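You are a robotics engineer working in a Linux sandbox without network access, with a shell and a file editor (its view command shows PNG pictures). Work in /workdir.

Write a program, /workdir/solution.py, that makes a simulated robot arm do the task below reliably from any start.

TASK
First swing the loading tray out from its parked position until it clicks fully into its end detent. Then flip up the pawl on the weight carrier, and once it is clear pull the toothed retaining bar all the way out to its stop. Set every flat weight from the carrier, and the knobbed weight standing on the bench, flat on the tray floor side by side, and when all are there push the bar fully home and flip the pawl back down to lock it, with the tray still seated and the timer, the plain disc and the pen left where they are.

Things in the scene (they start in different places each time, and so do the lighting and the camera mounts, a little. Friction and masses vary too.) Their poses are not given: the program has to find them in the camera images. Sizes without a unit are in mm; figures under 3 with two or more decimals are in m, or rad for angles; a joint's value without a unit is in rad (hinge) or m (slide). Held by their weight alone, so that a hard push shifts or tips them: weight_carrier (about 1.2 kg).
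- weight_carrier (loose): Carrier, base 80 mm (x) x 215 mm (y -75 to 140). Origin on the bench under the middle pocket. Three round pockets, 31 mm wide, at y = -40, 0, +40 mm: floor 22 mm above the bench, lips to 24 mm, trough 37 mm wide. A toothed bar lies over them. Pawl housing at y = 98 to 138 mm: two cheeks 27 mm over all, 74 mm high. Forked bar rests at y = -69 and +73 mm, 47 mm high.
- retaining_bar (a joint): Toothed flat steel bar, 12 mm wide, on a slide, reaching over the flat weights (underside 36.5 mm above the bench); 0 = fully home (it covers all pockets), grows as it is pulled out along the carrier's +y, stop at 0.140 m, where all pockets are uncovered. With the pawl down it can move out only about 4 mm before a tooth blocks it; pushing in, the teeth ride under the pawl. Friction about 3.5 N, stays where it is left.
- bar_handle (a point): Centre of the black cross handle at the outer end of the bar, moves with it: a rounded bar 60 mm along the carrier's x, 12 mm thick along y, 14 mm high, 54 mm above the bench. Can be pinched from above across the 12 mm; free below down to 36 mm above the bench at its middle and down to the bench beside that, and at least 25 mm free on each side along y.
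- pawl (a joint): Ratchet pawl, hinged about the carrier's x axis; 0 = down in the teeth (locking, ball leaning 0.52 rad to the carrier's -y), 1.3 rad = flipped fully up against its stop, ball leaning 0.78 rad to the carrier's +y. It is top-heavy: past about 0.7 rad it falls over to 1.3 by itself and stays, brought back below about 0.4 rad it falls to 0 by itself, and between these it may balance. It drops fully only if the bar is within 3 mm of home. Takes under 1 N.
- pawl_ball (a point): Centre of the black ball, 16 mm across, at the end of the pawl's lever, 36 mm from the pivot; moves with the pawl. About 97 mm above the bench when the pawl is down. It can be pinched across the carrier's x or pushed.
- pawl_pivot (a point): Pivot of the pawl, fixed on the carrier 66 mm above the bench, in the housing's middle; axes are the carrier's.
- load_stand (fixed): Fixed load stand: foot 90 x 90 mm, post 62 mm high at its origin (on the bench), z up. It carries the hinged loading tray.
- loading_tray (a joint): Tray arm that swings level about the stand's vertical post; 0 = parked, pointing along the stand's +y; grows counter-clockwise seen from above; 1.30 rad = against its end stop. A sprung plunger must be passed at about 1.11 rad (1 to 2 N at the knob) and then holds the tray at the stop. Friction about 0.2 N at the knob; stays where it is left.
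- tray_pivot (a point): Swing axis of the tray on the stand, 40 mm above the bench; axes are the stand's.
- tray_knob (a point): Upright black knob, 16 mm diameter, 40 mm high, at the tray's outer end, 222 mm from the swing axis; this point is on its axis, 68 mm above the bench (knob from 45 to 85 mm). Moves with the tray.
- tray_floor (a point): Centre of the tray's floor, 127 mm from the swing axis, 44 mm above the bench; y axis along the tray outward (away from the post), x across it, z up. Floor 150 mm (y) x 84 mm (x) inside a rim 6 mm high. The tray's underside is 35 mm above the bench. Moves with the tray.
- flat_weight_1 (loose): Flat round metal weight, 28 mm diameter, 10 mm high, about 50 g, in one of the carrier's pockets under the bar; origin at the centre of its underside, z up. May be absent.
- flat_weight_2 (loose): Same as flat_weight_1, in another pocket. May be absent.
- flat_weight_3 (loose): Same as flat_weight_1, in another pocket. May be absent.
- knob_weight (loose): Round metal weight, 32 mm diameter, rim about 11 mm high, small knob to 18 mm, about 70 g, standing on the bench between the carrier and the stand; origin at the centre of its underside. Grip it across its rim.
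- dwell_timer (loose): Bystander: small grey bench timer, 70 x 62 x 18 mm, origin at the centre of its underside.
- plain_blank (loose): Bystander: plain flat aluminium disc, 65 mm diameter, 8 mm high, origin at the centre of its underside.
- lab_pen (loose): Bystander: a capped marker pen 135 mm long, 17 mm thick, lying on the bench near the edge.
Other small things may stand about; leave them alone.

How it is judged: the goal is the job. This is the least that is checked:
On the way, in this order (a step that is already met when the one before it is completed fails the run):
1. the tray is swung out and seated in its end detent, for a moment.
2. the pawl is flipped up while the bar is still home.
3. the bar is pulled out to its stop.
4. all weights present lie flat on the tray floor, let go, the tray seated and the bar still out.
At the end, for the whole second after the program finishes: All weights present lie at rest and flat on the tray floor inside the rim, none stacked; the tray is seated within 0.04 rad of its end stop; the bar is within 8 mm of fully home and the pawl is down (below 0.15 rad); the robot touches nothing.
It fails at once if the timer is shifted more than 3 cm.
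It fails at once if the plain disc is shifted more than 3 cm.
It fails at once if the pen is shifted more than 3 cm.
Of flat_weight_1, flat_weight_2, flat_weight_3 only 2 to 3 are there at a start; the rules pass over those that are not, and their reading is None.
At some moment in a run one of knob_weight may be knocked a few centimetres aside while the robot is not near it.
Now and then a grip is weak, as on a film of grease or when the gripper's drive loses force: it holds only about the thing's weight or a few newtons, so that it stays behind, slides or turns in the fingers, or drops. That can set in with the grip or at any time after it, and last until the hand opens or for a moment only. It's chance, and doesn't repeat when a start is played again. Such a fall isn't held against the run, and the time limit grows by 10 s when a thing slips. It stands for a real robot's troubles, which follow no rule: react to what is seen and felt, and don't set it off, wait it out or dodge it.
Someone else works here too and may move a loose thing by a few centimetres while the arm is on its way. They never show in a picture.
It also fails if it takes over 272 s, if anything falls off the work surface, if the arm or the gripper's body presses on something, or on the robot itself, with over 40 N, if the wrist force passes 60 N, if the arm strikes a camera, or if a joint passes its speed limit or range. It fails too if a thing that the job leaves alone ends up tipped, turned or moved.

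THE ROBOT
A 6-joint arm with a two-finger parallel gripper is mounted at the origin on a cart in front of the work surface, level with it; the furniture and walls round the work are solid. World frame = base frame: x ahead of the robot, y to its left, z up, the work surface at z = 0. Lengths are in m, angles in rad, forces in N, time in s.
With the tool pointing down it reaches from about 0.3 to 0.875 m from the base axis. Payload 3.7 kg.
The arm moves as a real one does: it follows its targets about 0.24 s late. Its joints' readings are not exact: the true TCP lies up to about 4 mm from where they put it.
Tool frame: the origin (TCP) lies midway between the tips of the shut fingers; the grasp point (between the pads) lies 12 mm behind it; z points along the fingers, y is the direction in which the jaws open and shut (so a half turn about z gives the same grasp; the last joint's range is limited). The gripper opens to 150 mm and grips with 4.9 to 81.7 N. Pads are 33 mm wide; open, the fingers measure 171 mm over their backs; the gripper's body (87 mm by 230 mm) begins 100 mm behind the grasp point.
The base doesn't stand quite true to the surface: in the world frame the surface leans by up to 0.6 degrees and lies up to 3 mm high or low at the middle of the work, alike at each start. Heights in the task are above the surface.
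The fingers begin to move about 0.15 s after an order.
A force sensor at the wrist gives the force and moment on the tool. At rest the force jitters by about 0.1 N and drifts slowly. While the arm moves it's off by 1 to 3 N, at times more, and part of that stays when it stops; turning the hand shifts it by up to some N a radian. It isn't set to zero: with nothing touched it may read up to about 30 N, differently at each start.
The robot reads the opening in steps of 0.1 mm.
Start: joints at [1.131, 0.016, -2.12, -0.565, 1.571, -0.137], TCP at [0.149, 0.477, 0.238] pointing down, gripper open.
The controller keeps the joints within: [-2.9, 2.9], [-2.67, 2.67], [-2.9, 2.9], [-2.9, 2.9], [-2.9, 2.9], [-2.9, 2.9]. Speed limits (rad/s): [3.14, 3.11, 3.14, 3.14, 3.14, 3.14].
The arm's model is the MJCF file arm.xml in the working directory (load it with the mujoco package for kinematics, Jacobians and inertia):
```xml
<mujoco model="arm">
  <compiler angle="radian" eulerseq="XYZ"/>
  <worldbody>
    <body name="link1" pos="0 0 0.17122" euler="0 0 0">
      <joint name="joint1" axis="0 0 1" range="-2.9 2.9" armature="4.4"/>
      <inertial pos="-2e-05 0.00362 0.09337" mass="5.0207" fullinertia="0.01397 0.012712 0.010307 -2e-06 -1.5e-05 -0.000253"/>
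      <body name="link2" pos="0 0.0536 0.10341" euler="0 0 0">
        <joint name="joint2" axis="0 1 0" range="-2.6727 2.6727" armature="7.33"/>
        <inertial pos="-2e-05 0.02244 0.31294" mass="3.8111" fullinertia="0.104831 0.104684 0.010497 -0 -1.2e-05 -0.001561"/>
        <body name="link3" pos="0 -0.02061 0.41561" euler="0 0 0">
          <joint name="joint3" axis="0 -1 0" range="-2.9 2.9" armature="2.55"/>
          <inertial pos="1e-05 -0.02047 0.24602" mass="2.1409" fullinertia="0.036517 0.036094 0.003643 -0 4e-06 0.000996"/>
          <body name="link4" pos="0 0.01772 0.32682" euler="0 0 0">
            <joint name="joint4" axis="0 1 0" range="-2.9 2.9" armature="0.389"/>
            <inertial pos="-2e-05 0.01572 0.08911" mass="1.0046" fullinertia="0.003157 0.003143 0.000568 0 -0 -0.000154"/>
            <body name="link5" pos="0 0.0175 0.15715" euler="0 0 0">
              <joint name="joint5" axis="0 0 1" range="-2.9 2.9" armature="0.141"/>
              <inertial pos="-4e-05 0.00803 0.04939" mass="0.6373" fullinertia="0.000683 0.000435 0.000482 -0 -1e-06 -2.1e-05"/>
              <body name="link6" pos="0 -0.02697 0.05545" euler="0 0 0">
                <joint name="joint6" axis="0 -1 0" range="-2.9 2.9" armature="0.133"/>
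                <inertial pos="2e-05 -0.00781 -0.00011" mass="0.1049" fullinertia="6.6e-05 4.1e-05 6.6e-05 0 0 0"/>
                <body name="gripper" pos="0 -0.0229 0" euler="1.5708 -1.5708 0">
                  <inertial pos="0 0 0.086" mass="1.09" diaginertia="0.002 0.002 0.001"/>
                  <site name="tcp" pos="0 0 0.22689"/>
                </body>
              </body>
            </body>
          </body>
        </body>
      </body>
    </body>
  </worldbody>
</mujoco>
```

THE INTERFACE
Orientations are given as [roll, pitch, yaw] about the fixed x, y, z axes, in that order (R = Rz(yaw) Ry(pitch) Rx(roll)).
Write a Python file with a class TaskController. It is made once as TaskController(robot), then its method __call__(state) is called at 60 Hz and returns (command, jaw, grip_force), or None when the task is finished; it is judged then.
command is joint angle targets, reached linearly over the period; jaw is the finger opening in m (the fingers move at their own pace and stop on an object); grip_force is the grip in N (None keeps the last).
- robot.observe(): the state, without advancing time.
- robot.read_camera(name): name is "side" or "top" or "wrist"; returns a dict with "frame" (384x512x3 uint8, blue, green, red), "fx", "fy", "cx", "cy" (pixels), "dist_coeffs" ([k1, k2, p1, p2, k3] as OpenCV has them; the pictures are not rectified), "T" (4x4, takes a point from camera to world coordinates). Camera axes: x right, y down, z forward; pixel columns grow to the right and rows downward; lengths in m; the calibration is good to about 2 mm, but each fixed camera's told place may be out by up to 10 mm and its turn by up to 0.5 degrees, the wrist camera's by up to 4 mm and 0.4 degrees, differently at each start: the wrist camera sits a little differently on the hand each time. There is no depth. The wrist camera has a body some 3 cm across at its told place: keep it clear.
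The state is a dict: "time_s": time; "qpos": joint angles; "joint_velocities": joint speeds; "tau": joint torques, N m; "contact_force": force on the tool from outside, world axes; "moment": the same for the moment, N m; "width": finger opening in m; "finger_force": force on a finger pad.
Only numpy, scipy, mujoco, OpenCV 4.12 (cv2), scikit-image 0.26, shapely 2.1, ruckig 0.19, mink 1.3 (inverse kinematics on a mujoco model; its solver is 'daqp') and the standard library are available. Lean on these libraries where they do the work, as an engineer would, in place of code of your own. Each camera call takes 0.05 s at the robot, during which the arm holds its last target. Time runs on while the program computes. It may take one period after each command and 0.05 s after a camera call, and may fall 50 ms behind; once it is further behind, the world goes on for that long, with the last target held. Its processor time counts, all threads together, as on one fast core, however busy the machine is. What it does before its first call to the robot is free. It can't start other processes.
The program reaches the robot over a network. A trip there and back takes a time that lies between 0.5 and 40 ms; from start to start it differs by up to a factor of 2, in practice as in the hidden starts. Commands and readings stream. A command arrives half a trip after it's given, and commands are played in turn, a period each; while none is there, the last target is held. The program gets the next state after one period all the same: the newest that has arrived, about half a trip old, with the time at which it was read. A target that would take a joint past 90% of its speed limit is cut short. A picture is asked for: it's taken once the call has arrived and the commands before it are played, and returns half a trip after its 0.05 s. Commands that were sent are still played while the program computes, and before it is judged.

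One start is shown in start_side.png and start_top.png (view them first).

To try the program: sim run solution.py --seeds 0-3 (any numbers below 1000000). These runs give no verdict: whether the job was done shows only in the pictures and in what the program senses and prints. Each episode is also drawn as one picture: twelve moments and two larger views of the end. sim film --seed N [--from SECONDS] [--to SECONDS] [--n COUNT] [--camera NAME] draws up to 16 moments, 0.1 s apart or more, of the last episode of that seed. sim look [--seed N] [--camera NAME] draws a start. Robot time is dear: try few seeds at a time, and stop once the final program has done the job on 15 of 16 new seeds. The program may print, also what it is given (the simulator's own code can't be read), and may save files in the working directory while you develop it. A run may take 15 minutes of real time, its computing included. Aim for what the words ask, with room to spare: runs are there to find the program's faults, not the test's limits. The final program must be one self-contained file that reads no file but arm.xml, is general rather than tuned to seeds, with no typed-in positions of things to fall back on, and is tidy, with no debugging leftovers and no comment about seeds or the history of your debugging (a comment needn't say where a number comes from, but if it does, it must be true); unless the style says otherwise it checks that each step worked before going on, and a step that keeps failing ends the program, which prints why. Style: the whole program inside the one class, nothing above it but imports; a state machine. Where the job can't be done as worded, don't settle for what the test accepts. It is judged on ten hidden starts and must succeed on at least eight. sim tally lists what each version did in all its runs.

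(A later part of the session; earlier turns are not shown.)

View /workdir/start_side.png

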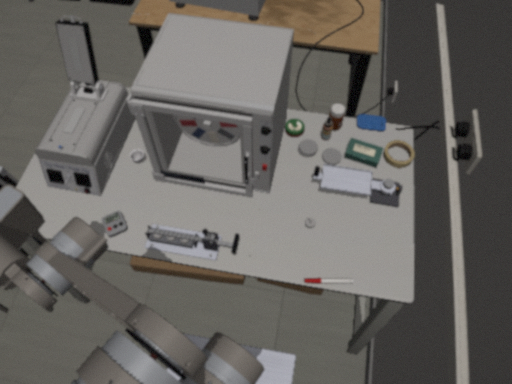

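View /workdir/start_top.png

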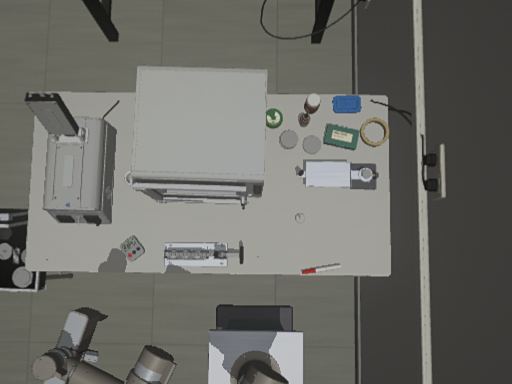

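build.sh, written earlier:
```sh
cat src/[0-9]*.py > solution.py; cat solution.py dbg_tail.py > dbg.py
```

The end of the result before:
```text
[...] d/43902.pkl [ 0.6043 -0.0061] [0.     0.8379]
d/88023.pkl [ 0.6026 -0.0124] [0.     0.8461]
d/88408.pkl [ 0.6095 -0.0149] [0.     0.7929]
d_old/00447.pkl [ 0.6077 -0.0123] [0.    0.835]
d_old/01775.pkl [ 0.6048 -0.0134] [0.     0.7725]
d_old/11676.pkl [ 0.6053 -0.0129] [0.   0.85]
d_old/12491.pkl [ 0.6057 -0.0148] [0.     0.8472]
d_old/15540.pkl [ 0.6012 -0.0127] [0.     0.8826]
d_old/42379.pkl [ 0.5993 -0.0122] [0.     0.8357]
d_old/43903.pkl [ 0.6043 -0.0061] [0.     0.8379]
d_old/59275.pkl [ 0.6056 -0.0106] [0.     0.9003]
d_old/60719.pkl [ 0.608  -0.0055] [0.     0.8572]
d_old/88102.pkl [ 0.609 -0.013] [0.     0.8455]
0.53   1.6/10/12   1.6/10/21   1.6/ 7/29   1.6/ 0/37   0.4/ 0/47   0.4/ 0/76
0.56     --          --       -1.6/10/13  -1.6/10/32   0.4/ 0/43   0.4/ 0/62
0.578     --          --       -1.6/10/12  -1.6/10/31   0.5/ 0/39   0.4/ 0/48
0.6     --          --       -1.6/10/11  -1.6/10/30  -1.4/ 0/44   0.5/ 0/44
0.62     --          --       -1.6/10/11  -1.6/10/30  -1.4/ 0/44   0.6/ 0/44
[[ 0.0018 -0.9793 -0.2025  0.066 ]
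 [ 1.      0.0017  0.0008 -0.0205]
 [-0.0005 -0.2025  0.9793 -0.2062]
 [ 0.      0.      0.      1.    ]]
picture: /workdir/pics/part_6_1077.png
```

```bash
cd /workdir && python -c "
from ed import *
rep('_cabinet_outline()) < 0.005','_cabinet_outline()) < 0.008')"; sh build.sh; cp d/37735.pkl d_old/37736.pkl; sim run dbg.py --seeds 203,1063 2>&1 | grep -v drawn | cut -c1-260; python mont.py 203 1063; sed -n '/==> search/,/==> push/p' d/37735.txt | cut -c1-160; python lg.py 37735 97 112 20
```

View /workdir/m.png

```text
seed 203: ran (154.44 s, 9.66 s of it while the program computed)
  peaks (forces smoothed over 0.04 s; joint_speed as a share of its limit): {'wrist_N': 24.63, 'joint_speed': 0.65}; upsets: ['knob_weight was moved 23 mm at 14.6 s', 'knob_weight knocked at 26.1 s']
  printed:
    log 37735
    Finished: 3 weights on the tray, bar home, pawl down.
    carrier [ 0.4384  0.2365  3.1481 -0.0002  0.012 ] from [0.434  0.2394] stand [ 0.6577 -0.3427  0.0127  1.2947] {'the pockets are not empty': 2, 'not all weights are on the tray': 3, 'the bar is not home': 2}
seed 1063: ran (173.82 s, 11.32 s of it while the program computed)
  peaks (forces smoothed over 0.04 s; joint_speed as a share of its limit): {'wrist_N': 21.24, 'joint_speed': 0.63}; upsets: ['knob_weight was moved 22 mm at 9.9 s', 'knob_weight knocked at 14.0 s']
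  printed:
    log 29733
    Finished: 4 weights on the tray, bar home, pawl down.
    carrier [ 0.4477  0.2619  3.228  -0.0002  0.0006] from [0.4402 0.2626] stand [ 0.6639 -0.352  -0.0443  1.2933] {'the pockets are not empty': 3, 'not all weights are on the tray': 4, 'the bar is not home': 2}
2 run
  97.1 ==> search
  98.8 shot 15
  98.8   w knobbed [ 0.5786 -0.0811  0.0032] 0.84 [ 0.5738 -0.3205  0.0032] 0.72
  98.8 ==> approach
 102.2 shot 16
 102.2   w knobbed [ 0.5795 -0.0811  0.0032] 0.88
 102.2 ==> grip
 105.5   feel True left 3.0 mm [ 0.5793 -0.0916  0.0013 -1.6   ] F [-4.7  1.5  8.5] w 46.1
 107.2 ==> carry
 111.0 ==> place
 114.5   feel True left 8.0 mm [ 0.5012 -0.3092  0.0484  1.307 ] F [-0.8 -0.3  1.4] w 30.4
 115.0 ==> inspect tray
 116.8 shot 17
 116.8   fit _tray_shape [ 0.6577 -0.3427  0.0051 -0.0018  0.0007  0.0127  1.2947]  0.69
 116.8   w flat [ 0.572  -0.2988  0.0492] 0.92 [ 0.5622 -0.3369  0.0492] 0.86 [ 0.499  -0.3186  0.0492] 0.52
 116.8   w knobbed [ 0.498  -0.3198  0.0492] 0.85 [ 0.56   -0.3359  0.0492] 0.59 [ 0.5701 -0.2999  0.0492] 0.52
 116.8 ==> choose
 118.3 ==> push bar
97.08 search cmd 535.3 -309.6 137.1 1.31 act 535.3 -309.6 137.1 F 0.2 -0.1 -0.1 w 150.0 ff 0.0
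97.41 search cmd 528.5 -286.1 143.1 1.07 act 534.2 -306.0 137.9 F 0.3 -0.7 -0.2 w 150.0 ff 0.0
97.74 search cmd 513.2 -232.9 156.4 0.54 act 524.4 -271.0 146.8 F 0.8 0.3 -0.3 w 150.0 ff 0.0
98.08 search cmd 499.6 -185.7 168.3 0.07 act 510.5 -220.0 160.6 F 0.6 -0.5 0.2 w 150.0 ff 0.0
98.41 search cmd 497.7 -179.0 170.0 0.00 act 500.3 -185.2 169.5 F -0.2 0.4 0.6 w 150.0 ff 0.0
98.74 search cmd 497.7 -179.0 170.0 0.00 act 498.1 -179.7 170.0 F 0.1 0.4 -0.1 w 150.0 ff 0.0
99.28 approach cmd 501.3 -177.4 165.9 -0.14 act 497.8 -178.8 170.0 F -0.3 -0.6 0.3 w 136.4 ff 0.0
99.61 approach cmd 514.4 -171.8 151.3 -0.66 act 504.1 -175.4 161.9 F -1.0 1.1 0.9 w 78.0 ff 0.0
99.94 approach cmd 528.0 -166.0 136.2 -1.19 act 516.8 -169.9 147.6 F -0.4 -0.6 -0.1 w 70.0 ff 0.0
100.28 approach cmd 542.5 -153.6 125.1 -1.58 act 530.0 -164.2 132.8 F 0.4 -0.3 0.1 w 70.0 ff 0.0
100.61 approach cmd 577.0 -94.0 124.7 -1.60 act 553.6 -133.8 126.1 F -0.6 -0.1 0.4 w 70.0 ff 0.0
100.94 approach cmd 578.3 -91.6 116.1 -1.60 act 575.2 -96.8 124.8 F 0.5 0.1 0.7 w 70.0 ff 0.0
101.28 approach cmd 578.3 -91.6 59.7 -1.60 act 579.0 -92.8 101.2 F 1.5 -1.6 1.2 w 70.0 ff 0.0
101.61 approach cmd 578.3 -91.6 38.2 -1.60 act 577.7 -92.1 51.4 F 0.3 0.2 -1.0 w 70.0 ff 0.0
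101.94 approach cmd 578.3 -91.6 38.2 -1.60 act 578.6 -91.8 40.1 F 0.5 -0.2 0.0 w 70.0 ff 0.0
102.33 grip cmd 579.2 -91.6 38.2 -1.60 act 578.4 -91.7 38.6 F -0.2 -0.0 -0.1 w 70.0 ff 0.0
102.66 grip cmd 579.2 -91.6 26.5 -1.60 act 578.8 -91.6 37.0 F -0.2 -0.1 0.4 w 46.5 ff 0.0
102.99 grip cmd 579.2 -91.6 14.2 -1.60 act 579.2 -91.6 20.4 F 1.0 0.0 -0.6 w 45.9 ff 0.0
103.33 grip cmd 579.2 -91.6 14.2 -1.60 act 579.4 -91.7 15.1 F -0.1 0.1 0.1 w 45.9 ff 0.0
103.66 grip cmd 579.2 -91.6 12.2 -1.60 act 579.3 -91.7 13.9 F 0.1 0.0 0.2 w 45.9 ff 0.0
103.99 grip cmd 579.2 -91.6 9.8 -1.60 act 579.2 -91.6 11.5 F 0.0 0.0 0.1 w 45.9 ff 0.0
104.33 grip cmd 579.2 -91.6 7.5 -1.60 act 579.2 -91.6 9.2 F 0.1 -0.0 0.3 w 45.9 ff 0.0
104.66 grip cmd 579.2 -91.6 5.2 -1.60 act 579.2 -91.6 6.9 F -0.0 -0.0 0.3 w 45.9 ff 0.0
104.99 grip cmd 579.2 -91.6 2.9 -1.60 act 579.2 -91.6 4.6 F 0.3 -0.0 0.0 w 45.9 ff 0.0
105.33 grip cmd 579.2 -91.6 0.6 -1.60 act 579.2 -91.6 2.3 F -0.3 0.1 -0.1 w 45.9 ff 0.0
105.66 grip cmd 579.3 -91.6 2.4 -1.60 act 579.3 -91.6 1.1 F -6.4 1.2 12.0 w 46.1 ff 6.0
105.99 grip cmd 579.3 -91.6 2.5 -1.60 act 578.8 -91.5 1.3 F -0.2 -0.2 -0.0 w 45.9 ff 0.0
106.33 grip cmd 579.3 -91.6 2.5 -1.60 act 579.0 -91.5 2.2 F -0.2 -0.0 -0.1 w 45.9 ff 0.0
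106.66 grip cmd 579.3 -91.6 2.5 -1.60 act 579.0 -91.5 2.3 F -0.2 -0.1 -0.8 w 30.4 ff 14.9
106.99 grip cmd 579.3 -91.6 13.9 -1.60 act 578.9 -91.5 5.1 F 0.2 0.2 -1.0 w 30.4 ff 14.9
107.33 carry cmd 579.3 -91.6 15.5 -1.60 act 579.5 -91.6 13.7 F 0.0 -0.0 -0.9 w 30.4 ff 14.9
107.66 carry cmd 579.3 -91.6 58.7 -1.60 act 578.6 -91.4 23.7 F -0.1 0.4 -1.8 w 30.4 ff 14.9
107.99 carry cmd 579.3 -91.6 118.0 -1.60 act 580.3 -91.9 78.4 F -0.5 1.0 -1.2 w 30.4 ff 14.9
108.33 carry cmd 578.1 -93.6 124.7 -1.60 act 580.4 -91.9 119.5 F 0.1 0.3 -0.1 w 30.4 ff 14.9
108.66 carry cmd 554.9 -134.3 124.7 -1.60 act 572.6 -103.0 123.6 F 1.0 0.4 -1.2 w 30.4 ff 14.9
108.99 carry cmd 537.0 -170.4 124.8 -1.43 act 548.6 -146.2 124.3 F 0.3 0.1 -0.0 w 30.4 ff 14.9
109.33 carry cmd 530.5 -195.5 125.0 -0.93 act 535.6 -176.1 124.5 F -0.8 1.8 -0.3 w 30.4 ff 14.9
109.66 carry cmd 523.5 -222.5 125.3 -0.40 act 528.3 -202.8 125.9 F -0.8 0.8 -1.4 w 30.4 ff 14.9
109.99 carry cmd 516.5 -249.6 125.6 0.13 act 521.2 -229.8 126.2 F 0.2 0.7 -0.7 w 30.4 ff 14.9
110.33 carry cmd 509.5 -276.7 125.9 0.67 act 514.1 -256.8 126.5 F -0.3 0.3 -0.5 w 30.4 ff 14.9
110.66 carry cmd 503.1 -301.3 126.2 1.15 act 507.1 -283.8 126.8 F -1.4 1.1 -1.1 w 30.4 ff 14.9
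110.99 carry cmd 501.1 -309.2 126.3 1.31 act 501.8 -303.9 127.1 F 0.3 0.1 -1.7 w 30.4 ff 14.9
111.33 place cmd 501.1 -309.2 123.9 1.31 act 500.7 -309.0 126.9 F -0.7 -0.1 -1.0 w 30.4 ff 14.9
111.66 place cmd 501.1 -309.2 87.4 1.31 act 501.7 -309.8 115.5 F -0.3 -1.2 -0.8 w 30.4 ff 14.9
111.99 place cmd 501.1 -309.2 61.5 1.31 act 500.7 -309.1 77.3 F -0.9 0.2 -0.7 w 30.4 ff 14.9
```

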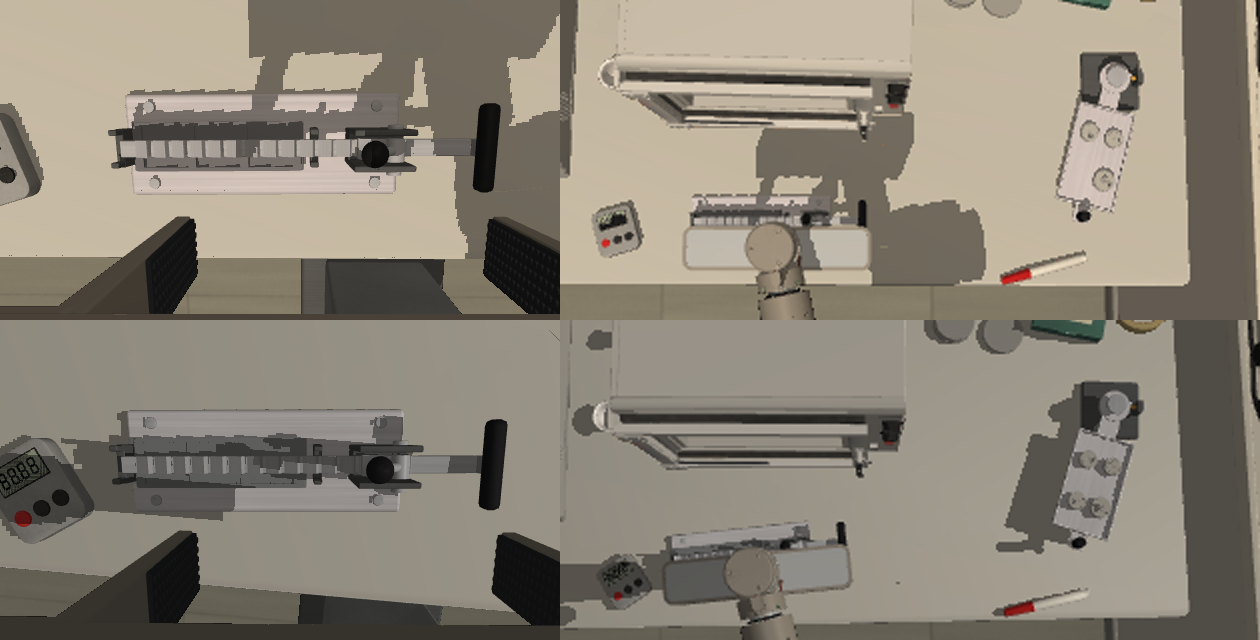

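```bash
cd /workdir && python -c "
from ed import *
rep('''self.weight[\"pose\"][:2] = rest[:2]''','''self.weight[\"pose\"][:3] = rest[:3] - Rotation.from_euler(\"z\", rest[3]).apply(self.weight[\"offset\"])''')"; sh build.sh; md5sum solution.py; grep -n 'behind_carrier\|body_edges\b' solution.py; sim run solution.py --seeds 300-303 2>&1 | grep -v drawn | tee r300.txt; python mont.py 300 301 302 303
```

View /workdir/m.png

```text
6c0951e33e112e96e8f4a50d9ee62dc4  solution.py
60:        self.base_edges, self.trough_edges, self.detail_edges = self._make_body_edges()
1018:    def _make_body_edges(self):
seed 300: ran (153.89 s, 9.66 s of it while the program computed)
  peaks (forces smoothed over 0.04 s; joint_speed as a share of its limit): {'wrist_N': 22.11, 'joint_speed': 0.65}; upsets: ['knob_weight was moved 15 mm at 9.9 s']
  printed:
    Finished: 3 weights on the tray, bar home, pawl down.
seed 301: ran (152.58 s, 9.62 s of it while the program computed)
  peaks (forces smoothed over 0.04 s; joint_speed as a share of its limit): {'wrist_N': 21.19, 'joint_speed': 0.64}; upsets: ['knob_weight was moved 23 mm at 9.2 s']
  printed:
    Finished: 3 weights on the tray, bar home, pawl down.
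seed 302: ran (153.07 s, 9.53 s of it while the program computed)
  peaks (forces smoothed over 0.04 s; joint_speed as a share of its limit): {'wrist_N': 20.01, 'joint_speed': 0.65}; upsets: ['knob_weight was moved 35 mm at 9.3 s']
  printed:
    Finished: 3 weights on the tray, bar home, pawl down.
seed 303: ran (152.27 s, 9.57 s of it while the program computed)
  peaks (forces smoothed over 0.04 s; joint_speed as a share of its limit): {'wrist_N': 19.82, 'joint_speed': 0.64}; upsets: ['knob_weight knocked at 57.9 s']
  printed:
    Finished: 3 weights on the tray, bar home, pawl down.
4 run
```

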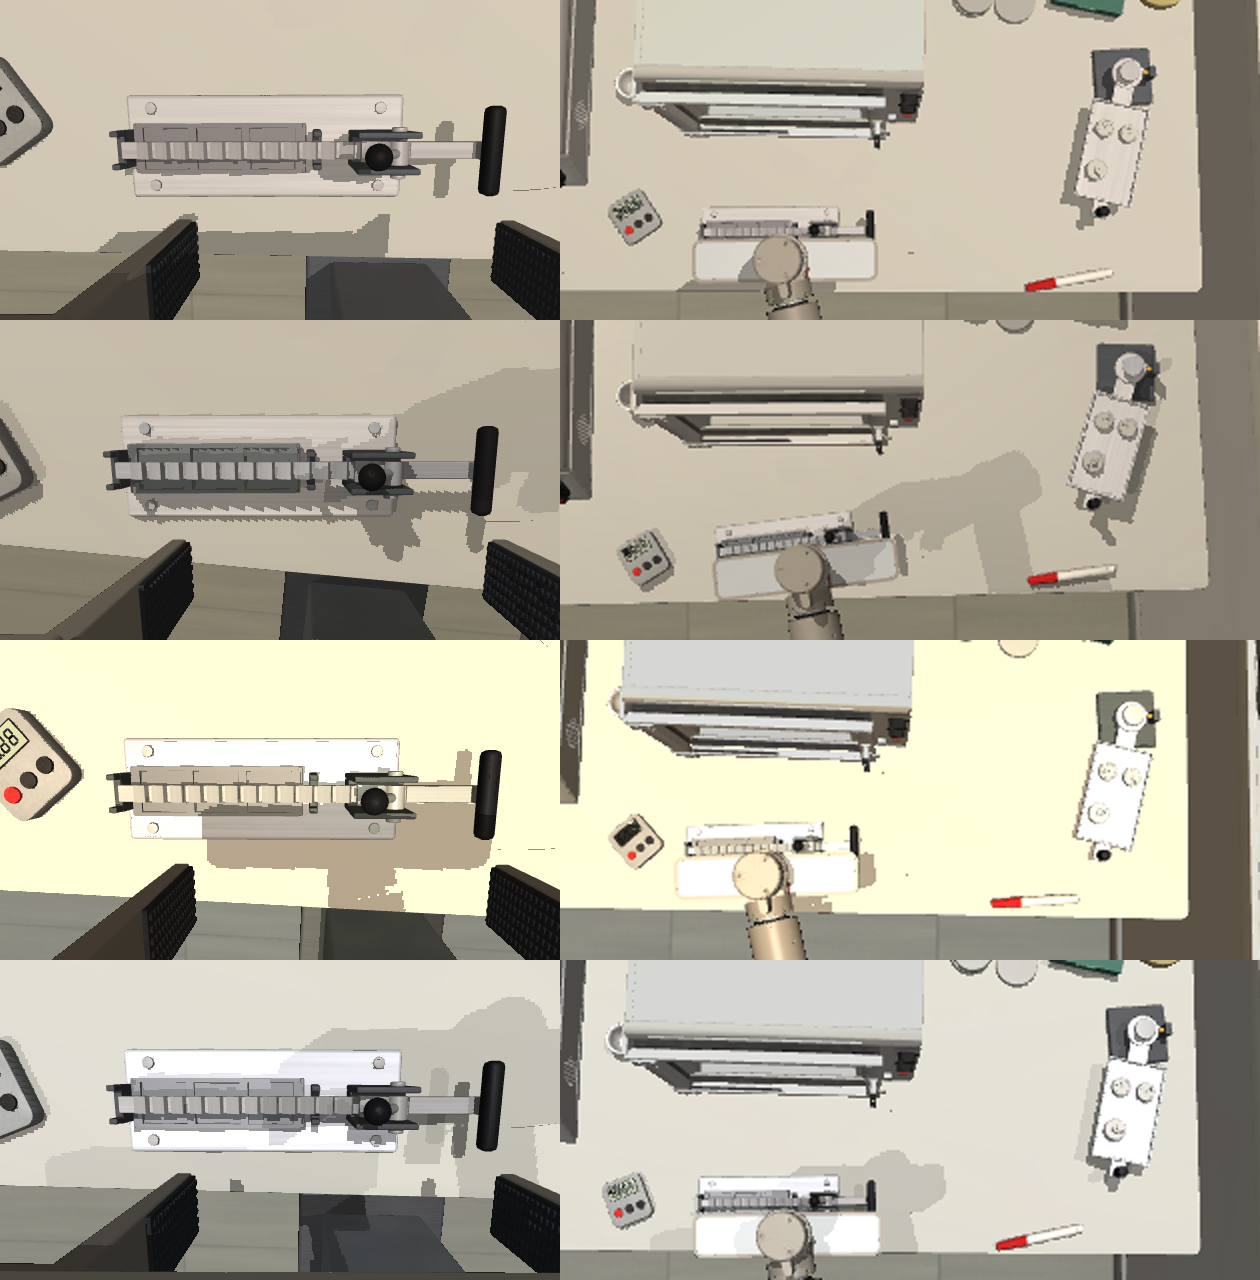

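```bash
cd /workdir && sim run solution.py --seeds 304-307 2>&1 | grep -v drawn | tee r304.txt; python mont.py 304 305 306 307
```

View /workdir/m.png

```text
seed 304: ran (154.42 s, 9.89 s of it while the program computed)
  peaks (forces smoothed over 0.04 s; joint_speed as a share of its limit): {'wrist_N': 21.9, 'joint_speed': 0.63}
  printed:
    Finished: 3 weights on the tray, bar home, pawl down.
seed 305: ran (160.67 s, 9.97 s of it while the program computed)
  peaks (forces smoothed over 0.04 s; joint_speed as a share of its limit): {'wrist_N': 20.81, 'joint_speed': 0.66}; upsets: ['knob_weight was moved 32 mm at 9.1 s', 'knob_weight knocked at 15.3 s']
  printed:
    The weight did not come with the hand.
    Finished: 3 weights on the tray, bar home, pawl down.
seed 306: ran (152.55 s, 9.42 s of it while the program computed)
  peaks (forces smoothed over 0.04 s; joint_speed as a share of its limit): {'wrist_N': 20.72, 'joint_speed': 0.64}; upsets: ['knob_weight was moved 31 mm at 9.1 s']
  printed:
    Finished: 3 weights on the tray, bar home, pawl down.
seed 307: ran (181.35 s, 11.19 s of it while the program computed)
  peaks (forces smoothed over 0.04 s; joint_speed as a share of its limit): {'wrist_N': 23.37, 'joint_speed': 0.65}
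  printed:
    The weight did not come with the hand.
    Finished: 4 weights on the tray, bar home, pawl down.
4 run
```

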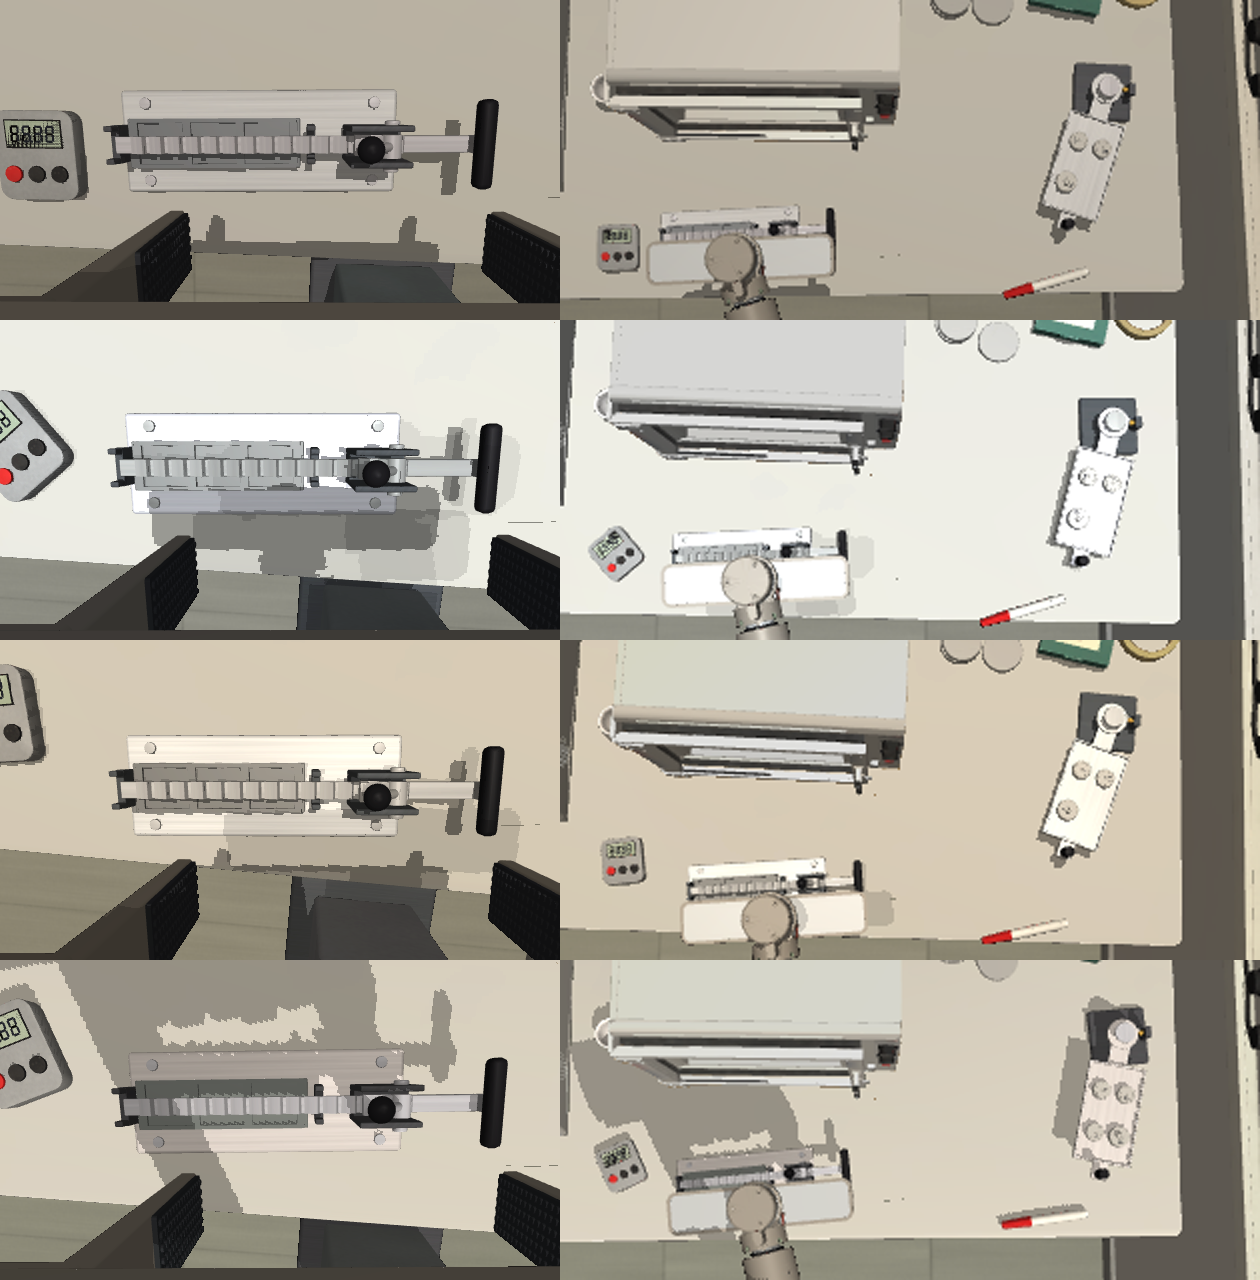

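```bash
cd /workdir && sim run solution.py --seeds 308-311 2>&1 | grep -v drawn | tee r308.txt; python mont.py 308 309 310 311
```

View /workdir/m.png

```text
seed 308: ran (173.88 s, 11.07 s of it while the program computed)
  peaks (forces smoothed over 0.04 s; joint_speed as a share of its limit): {'wrist_N': 20.99, 'joint_speed': 0.65}; upsets: ['knob_weight was moved 21 mm at 9.1 s', 'knob_weight knocked at 13.8 s']
  printed:
    Finished: 4 weights on the tray, bar home, pawl down.
seed 309: ran (152.92 s, 9.72 s of it while the program computed)
  peaks (forces smoothed over 0.04 s; joint_speed as a share of its limit): {'wrist_N': 22.96, 'joint_speed': 0.64}; upsets: ['knob_weight knocked at 17.1 s']
  printed:
    Finished: 3 weights on the tray, bar home, pawl down.
seed 310: ran (174.99 s, 11.28 s of it while the program computed)
  peaks (forces smoothed over 0.04 s; joint_speed as a share of its limit): {'wrist_N': 20.76, 'joint_speed': 0.64}
  printed:
    Finished: 4 weights on the tray, bar home, pawl down.
seed 311: ran (152.13 s, 9.66 s of it while the program computed)
  peaks (forces smoothed over 0.04 s; joint_speed as a share of its limit): {'wrist_N': 21.36, 'joint_speed': 0.64}; upsets: ['knob_weight knocked at 52.7 s']
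  printed:
    Finished: 3 weights on the tray, bar home, pawl down.
4 run
```

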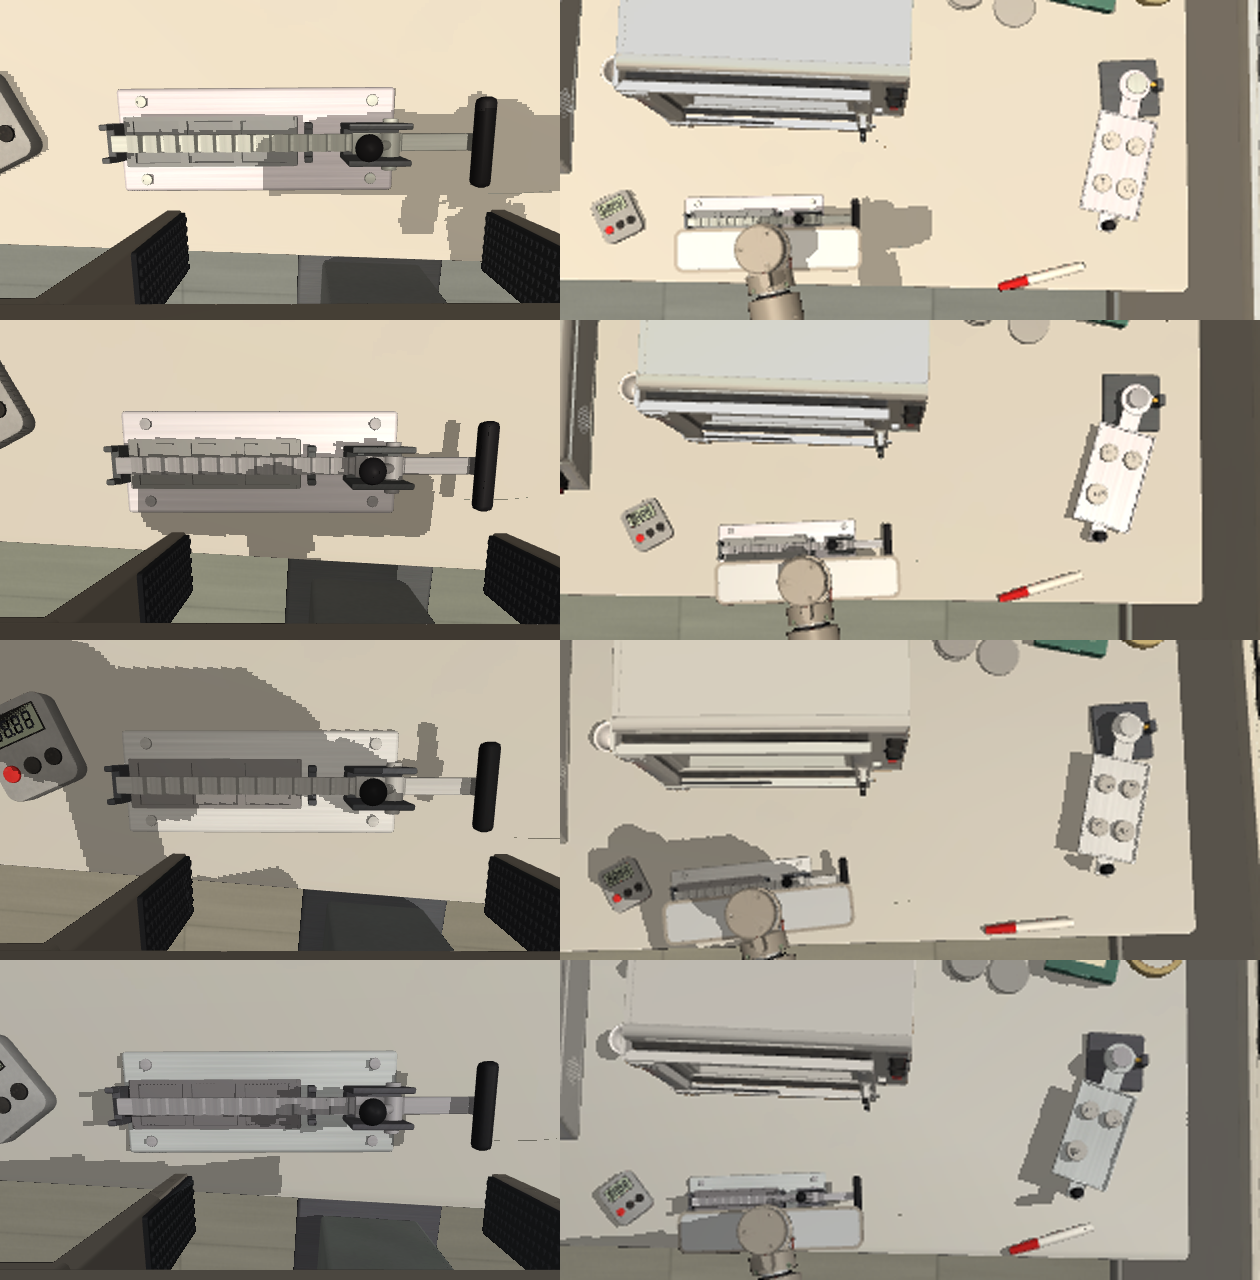

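```bash
cd /workdir && sim run solution.py --seeds 312-315 2>&1 | grep -v drawn | tee r312.txt; python mont.py 312 313 314 315; sim tally | tail -9; md5sum solution.py; grep -n -i 'seed\|debug\|pickle\|open(' solution.py; grep -c knocked r30*.txt r312.txt; grep -c 'was moved' r30*.txt r312.txt
```

View /workdir/m.png

```text
seed 312: ran (154.51 s, 9.96 s of it while the program computed)
  peaks (forces smoothed over 0.04 s; joint_speed as a share of its limit): {'wrist_N': 21.97, 'joint_speed': 0.64}; upsets: ['knob_weight was moved 31 mm at 11.1 s', 'knob_weight knocked at 11.2 s']
  printed:
    Finished: 3 weights on the tray, bar home, pawl down.
seed 313: ran (168.0 s, 11.38 s of it while the program computed)
  peaks (forces smoothed over 0.04 s; joint_speed as a share of its limit): {'wrist_N': 21.31, 'joint_speed': 0.64}; upsets: ['knob_weight was moved 16 mm at 9.1 s', 'knob_weight knocked at 27.9 s']
  printed:
    The weight slipped out of the hand.
    Finished: 3 weights on the tray, bar home, pawl down.
seed 314: ran (174.99 s, 11.25 s of it while the program computed)
  peaks (forces smoothed over 0.04 s; joint_speed as a share of its limit): {'wrist_N': 22.51, 'joint_speed': 0.64}; upsets: ['knob_weight was moved 18 mm at 10.0 s', 'knob_weight knocked at 31.8 s']
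  printed:
    Finished: 4 weights on the tray, bar home, pawl down.
seed 315: ran (151.96 s, 9.72 s of it while the program computed)
  peaks (forces smoothed over 0.04 s; joint_speed as a share of its limit): {'wrist_N': 20.54, 'joint_speed': 0.63}; upsets: ['knob_weight knocked at 9.8 s']
  printed:
    The weight slipped out of the hand over the tray.
    Finished: 3 weights on the tray, bar home, pawl down.
4 run
version 18, edge.py: 1 runs, on seeds 9; peak wrist force 18 N, highest fall 52 mm, largest shift of a thing to be left alone 0 mm
version 19, solution.py: 12 runs, on seeds 100-111; peak wrist force 23 N, highest fall 0 mm, largest shift of a thing to be left alone 0 mm
version 20, dbg.py: 2 runs, on seeds 108,111; peak wrist force 21 N, highest fall 0 mm, largest shift of a thing to be left alone 0 mm
version 21, inj108.py: 1 runs, on seeds 108; peak wrist force 23 N, highest fall 62 mm, largest shift of a thing to be left alone 0 mm
version 22, solution.py: 4 runs, on seeds 200-203; peak wrist force 84 N, highest fall 0 mm, largest shift of a thing to be left alone 0 mm
version 23, probe2.py: 1 runs, on seeds 203; peak wrist force 0 N, highest fall 0 mm, largest shift of a thing to be left alone 0 mm
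version 24, dbg.py: 4 runs, on seeds 203,1063,1065,1077; peak wrist force 23 N, highest fall 0 mm, largest shift of a thing to be left alone 0 mm
version 25, dbg.py: 2 runs, on seeds 203,1063; peak wrist force 25 N, highest fall 0 mm, largest shift of a thing to be left alone 0 mm
version 26, solution.py as it stands: 16 runs, on seeds 300-315; peak wrist force 23 N, highest fall 46 mm, largest shift of a thing to be left alone 0 mm
6c0951e33e112e96e8f4a50d9ee62dc4  solution.py
r300.txt:1
r304.txt:1
r308.txt:3
r312.txt:4
r300.txt:3
r304.txt:2
r308.txt:1
r312.txt:3
```

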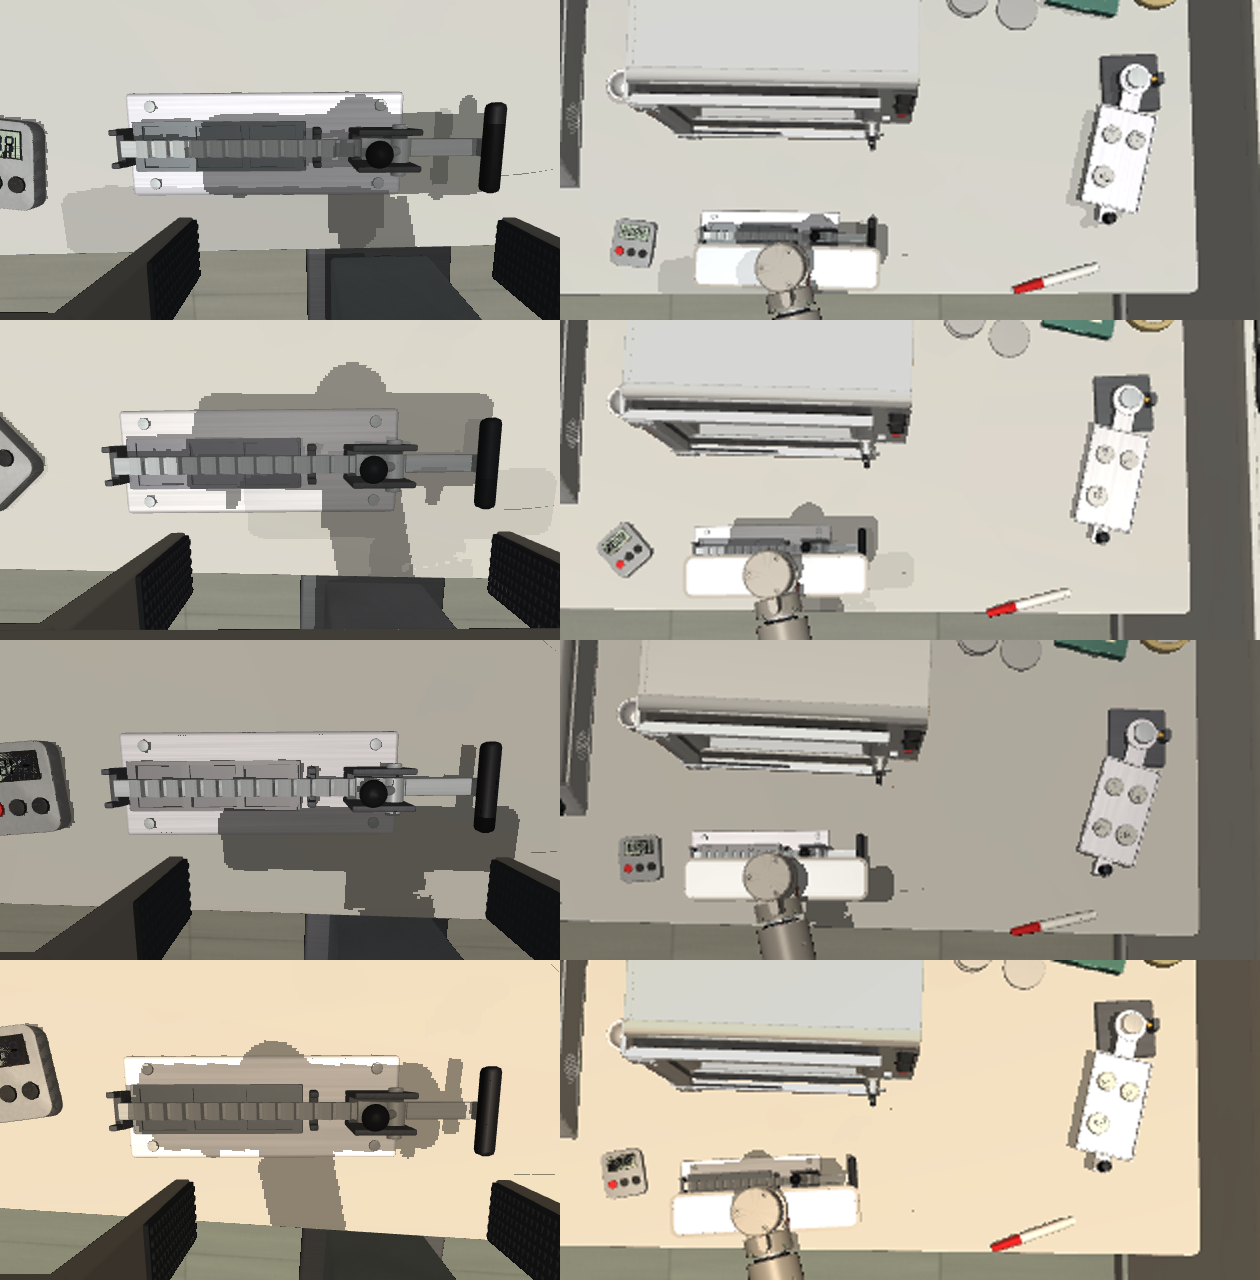

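```bash
cd /workdir && a=$(sim film --seed 313 --from 130 --to 131 --n 2 --camera wrist | grep -o '/workdir/[^ ]*png'); b=$(sim film --seed 315 --from 114 --to 115 --n 2 --camera wrist | grep -o '/workdir/[^ ]*png'); python -c "
import cv2,numpy as np;cv2.imwrite('m.png',np.vstack([cv2.imread('$a'),cv2.imread('$b')]))"
```

View /workdir/m.png

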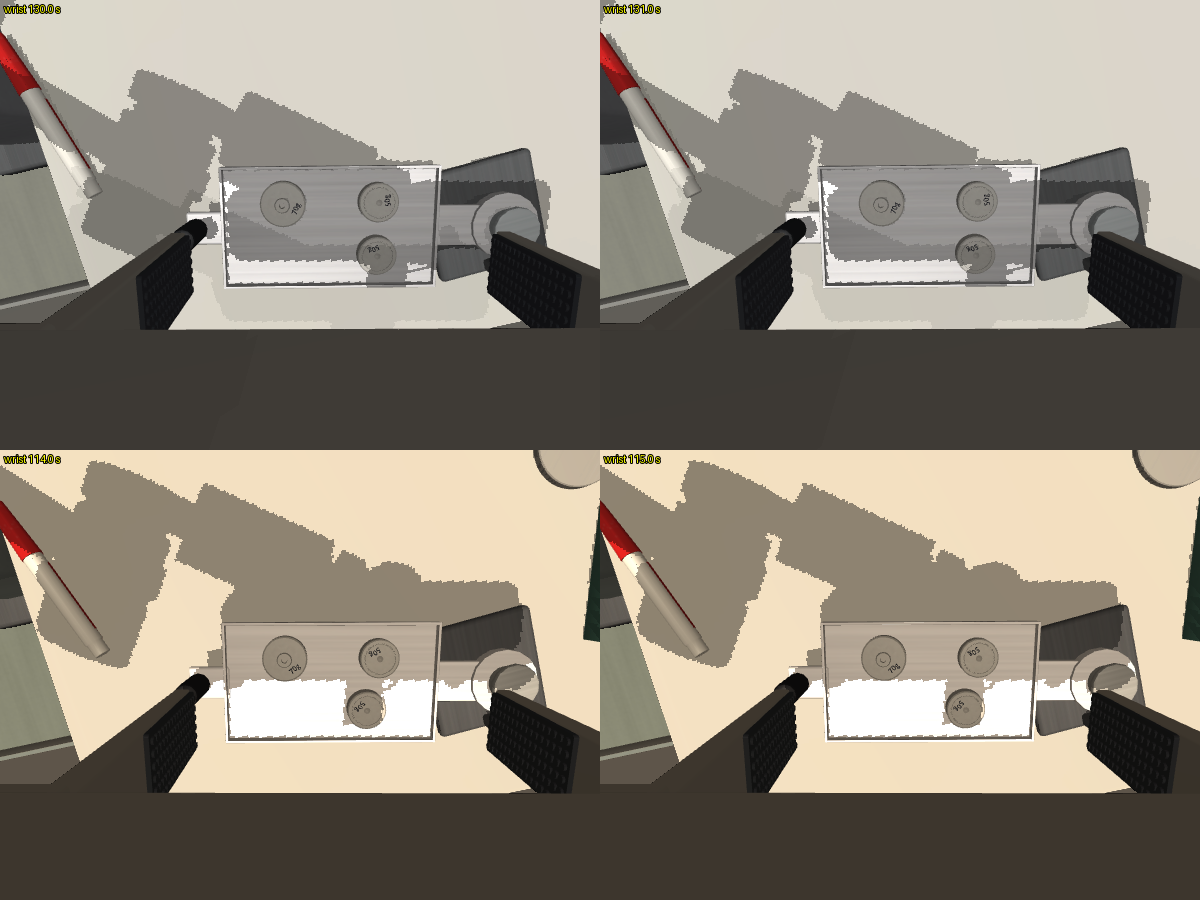

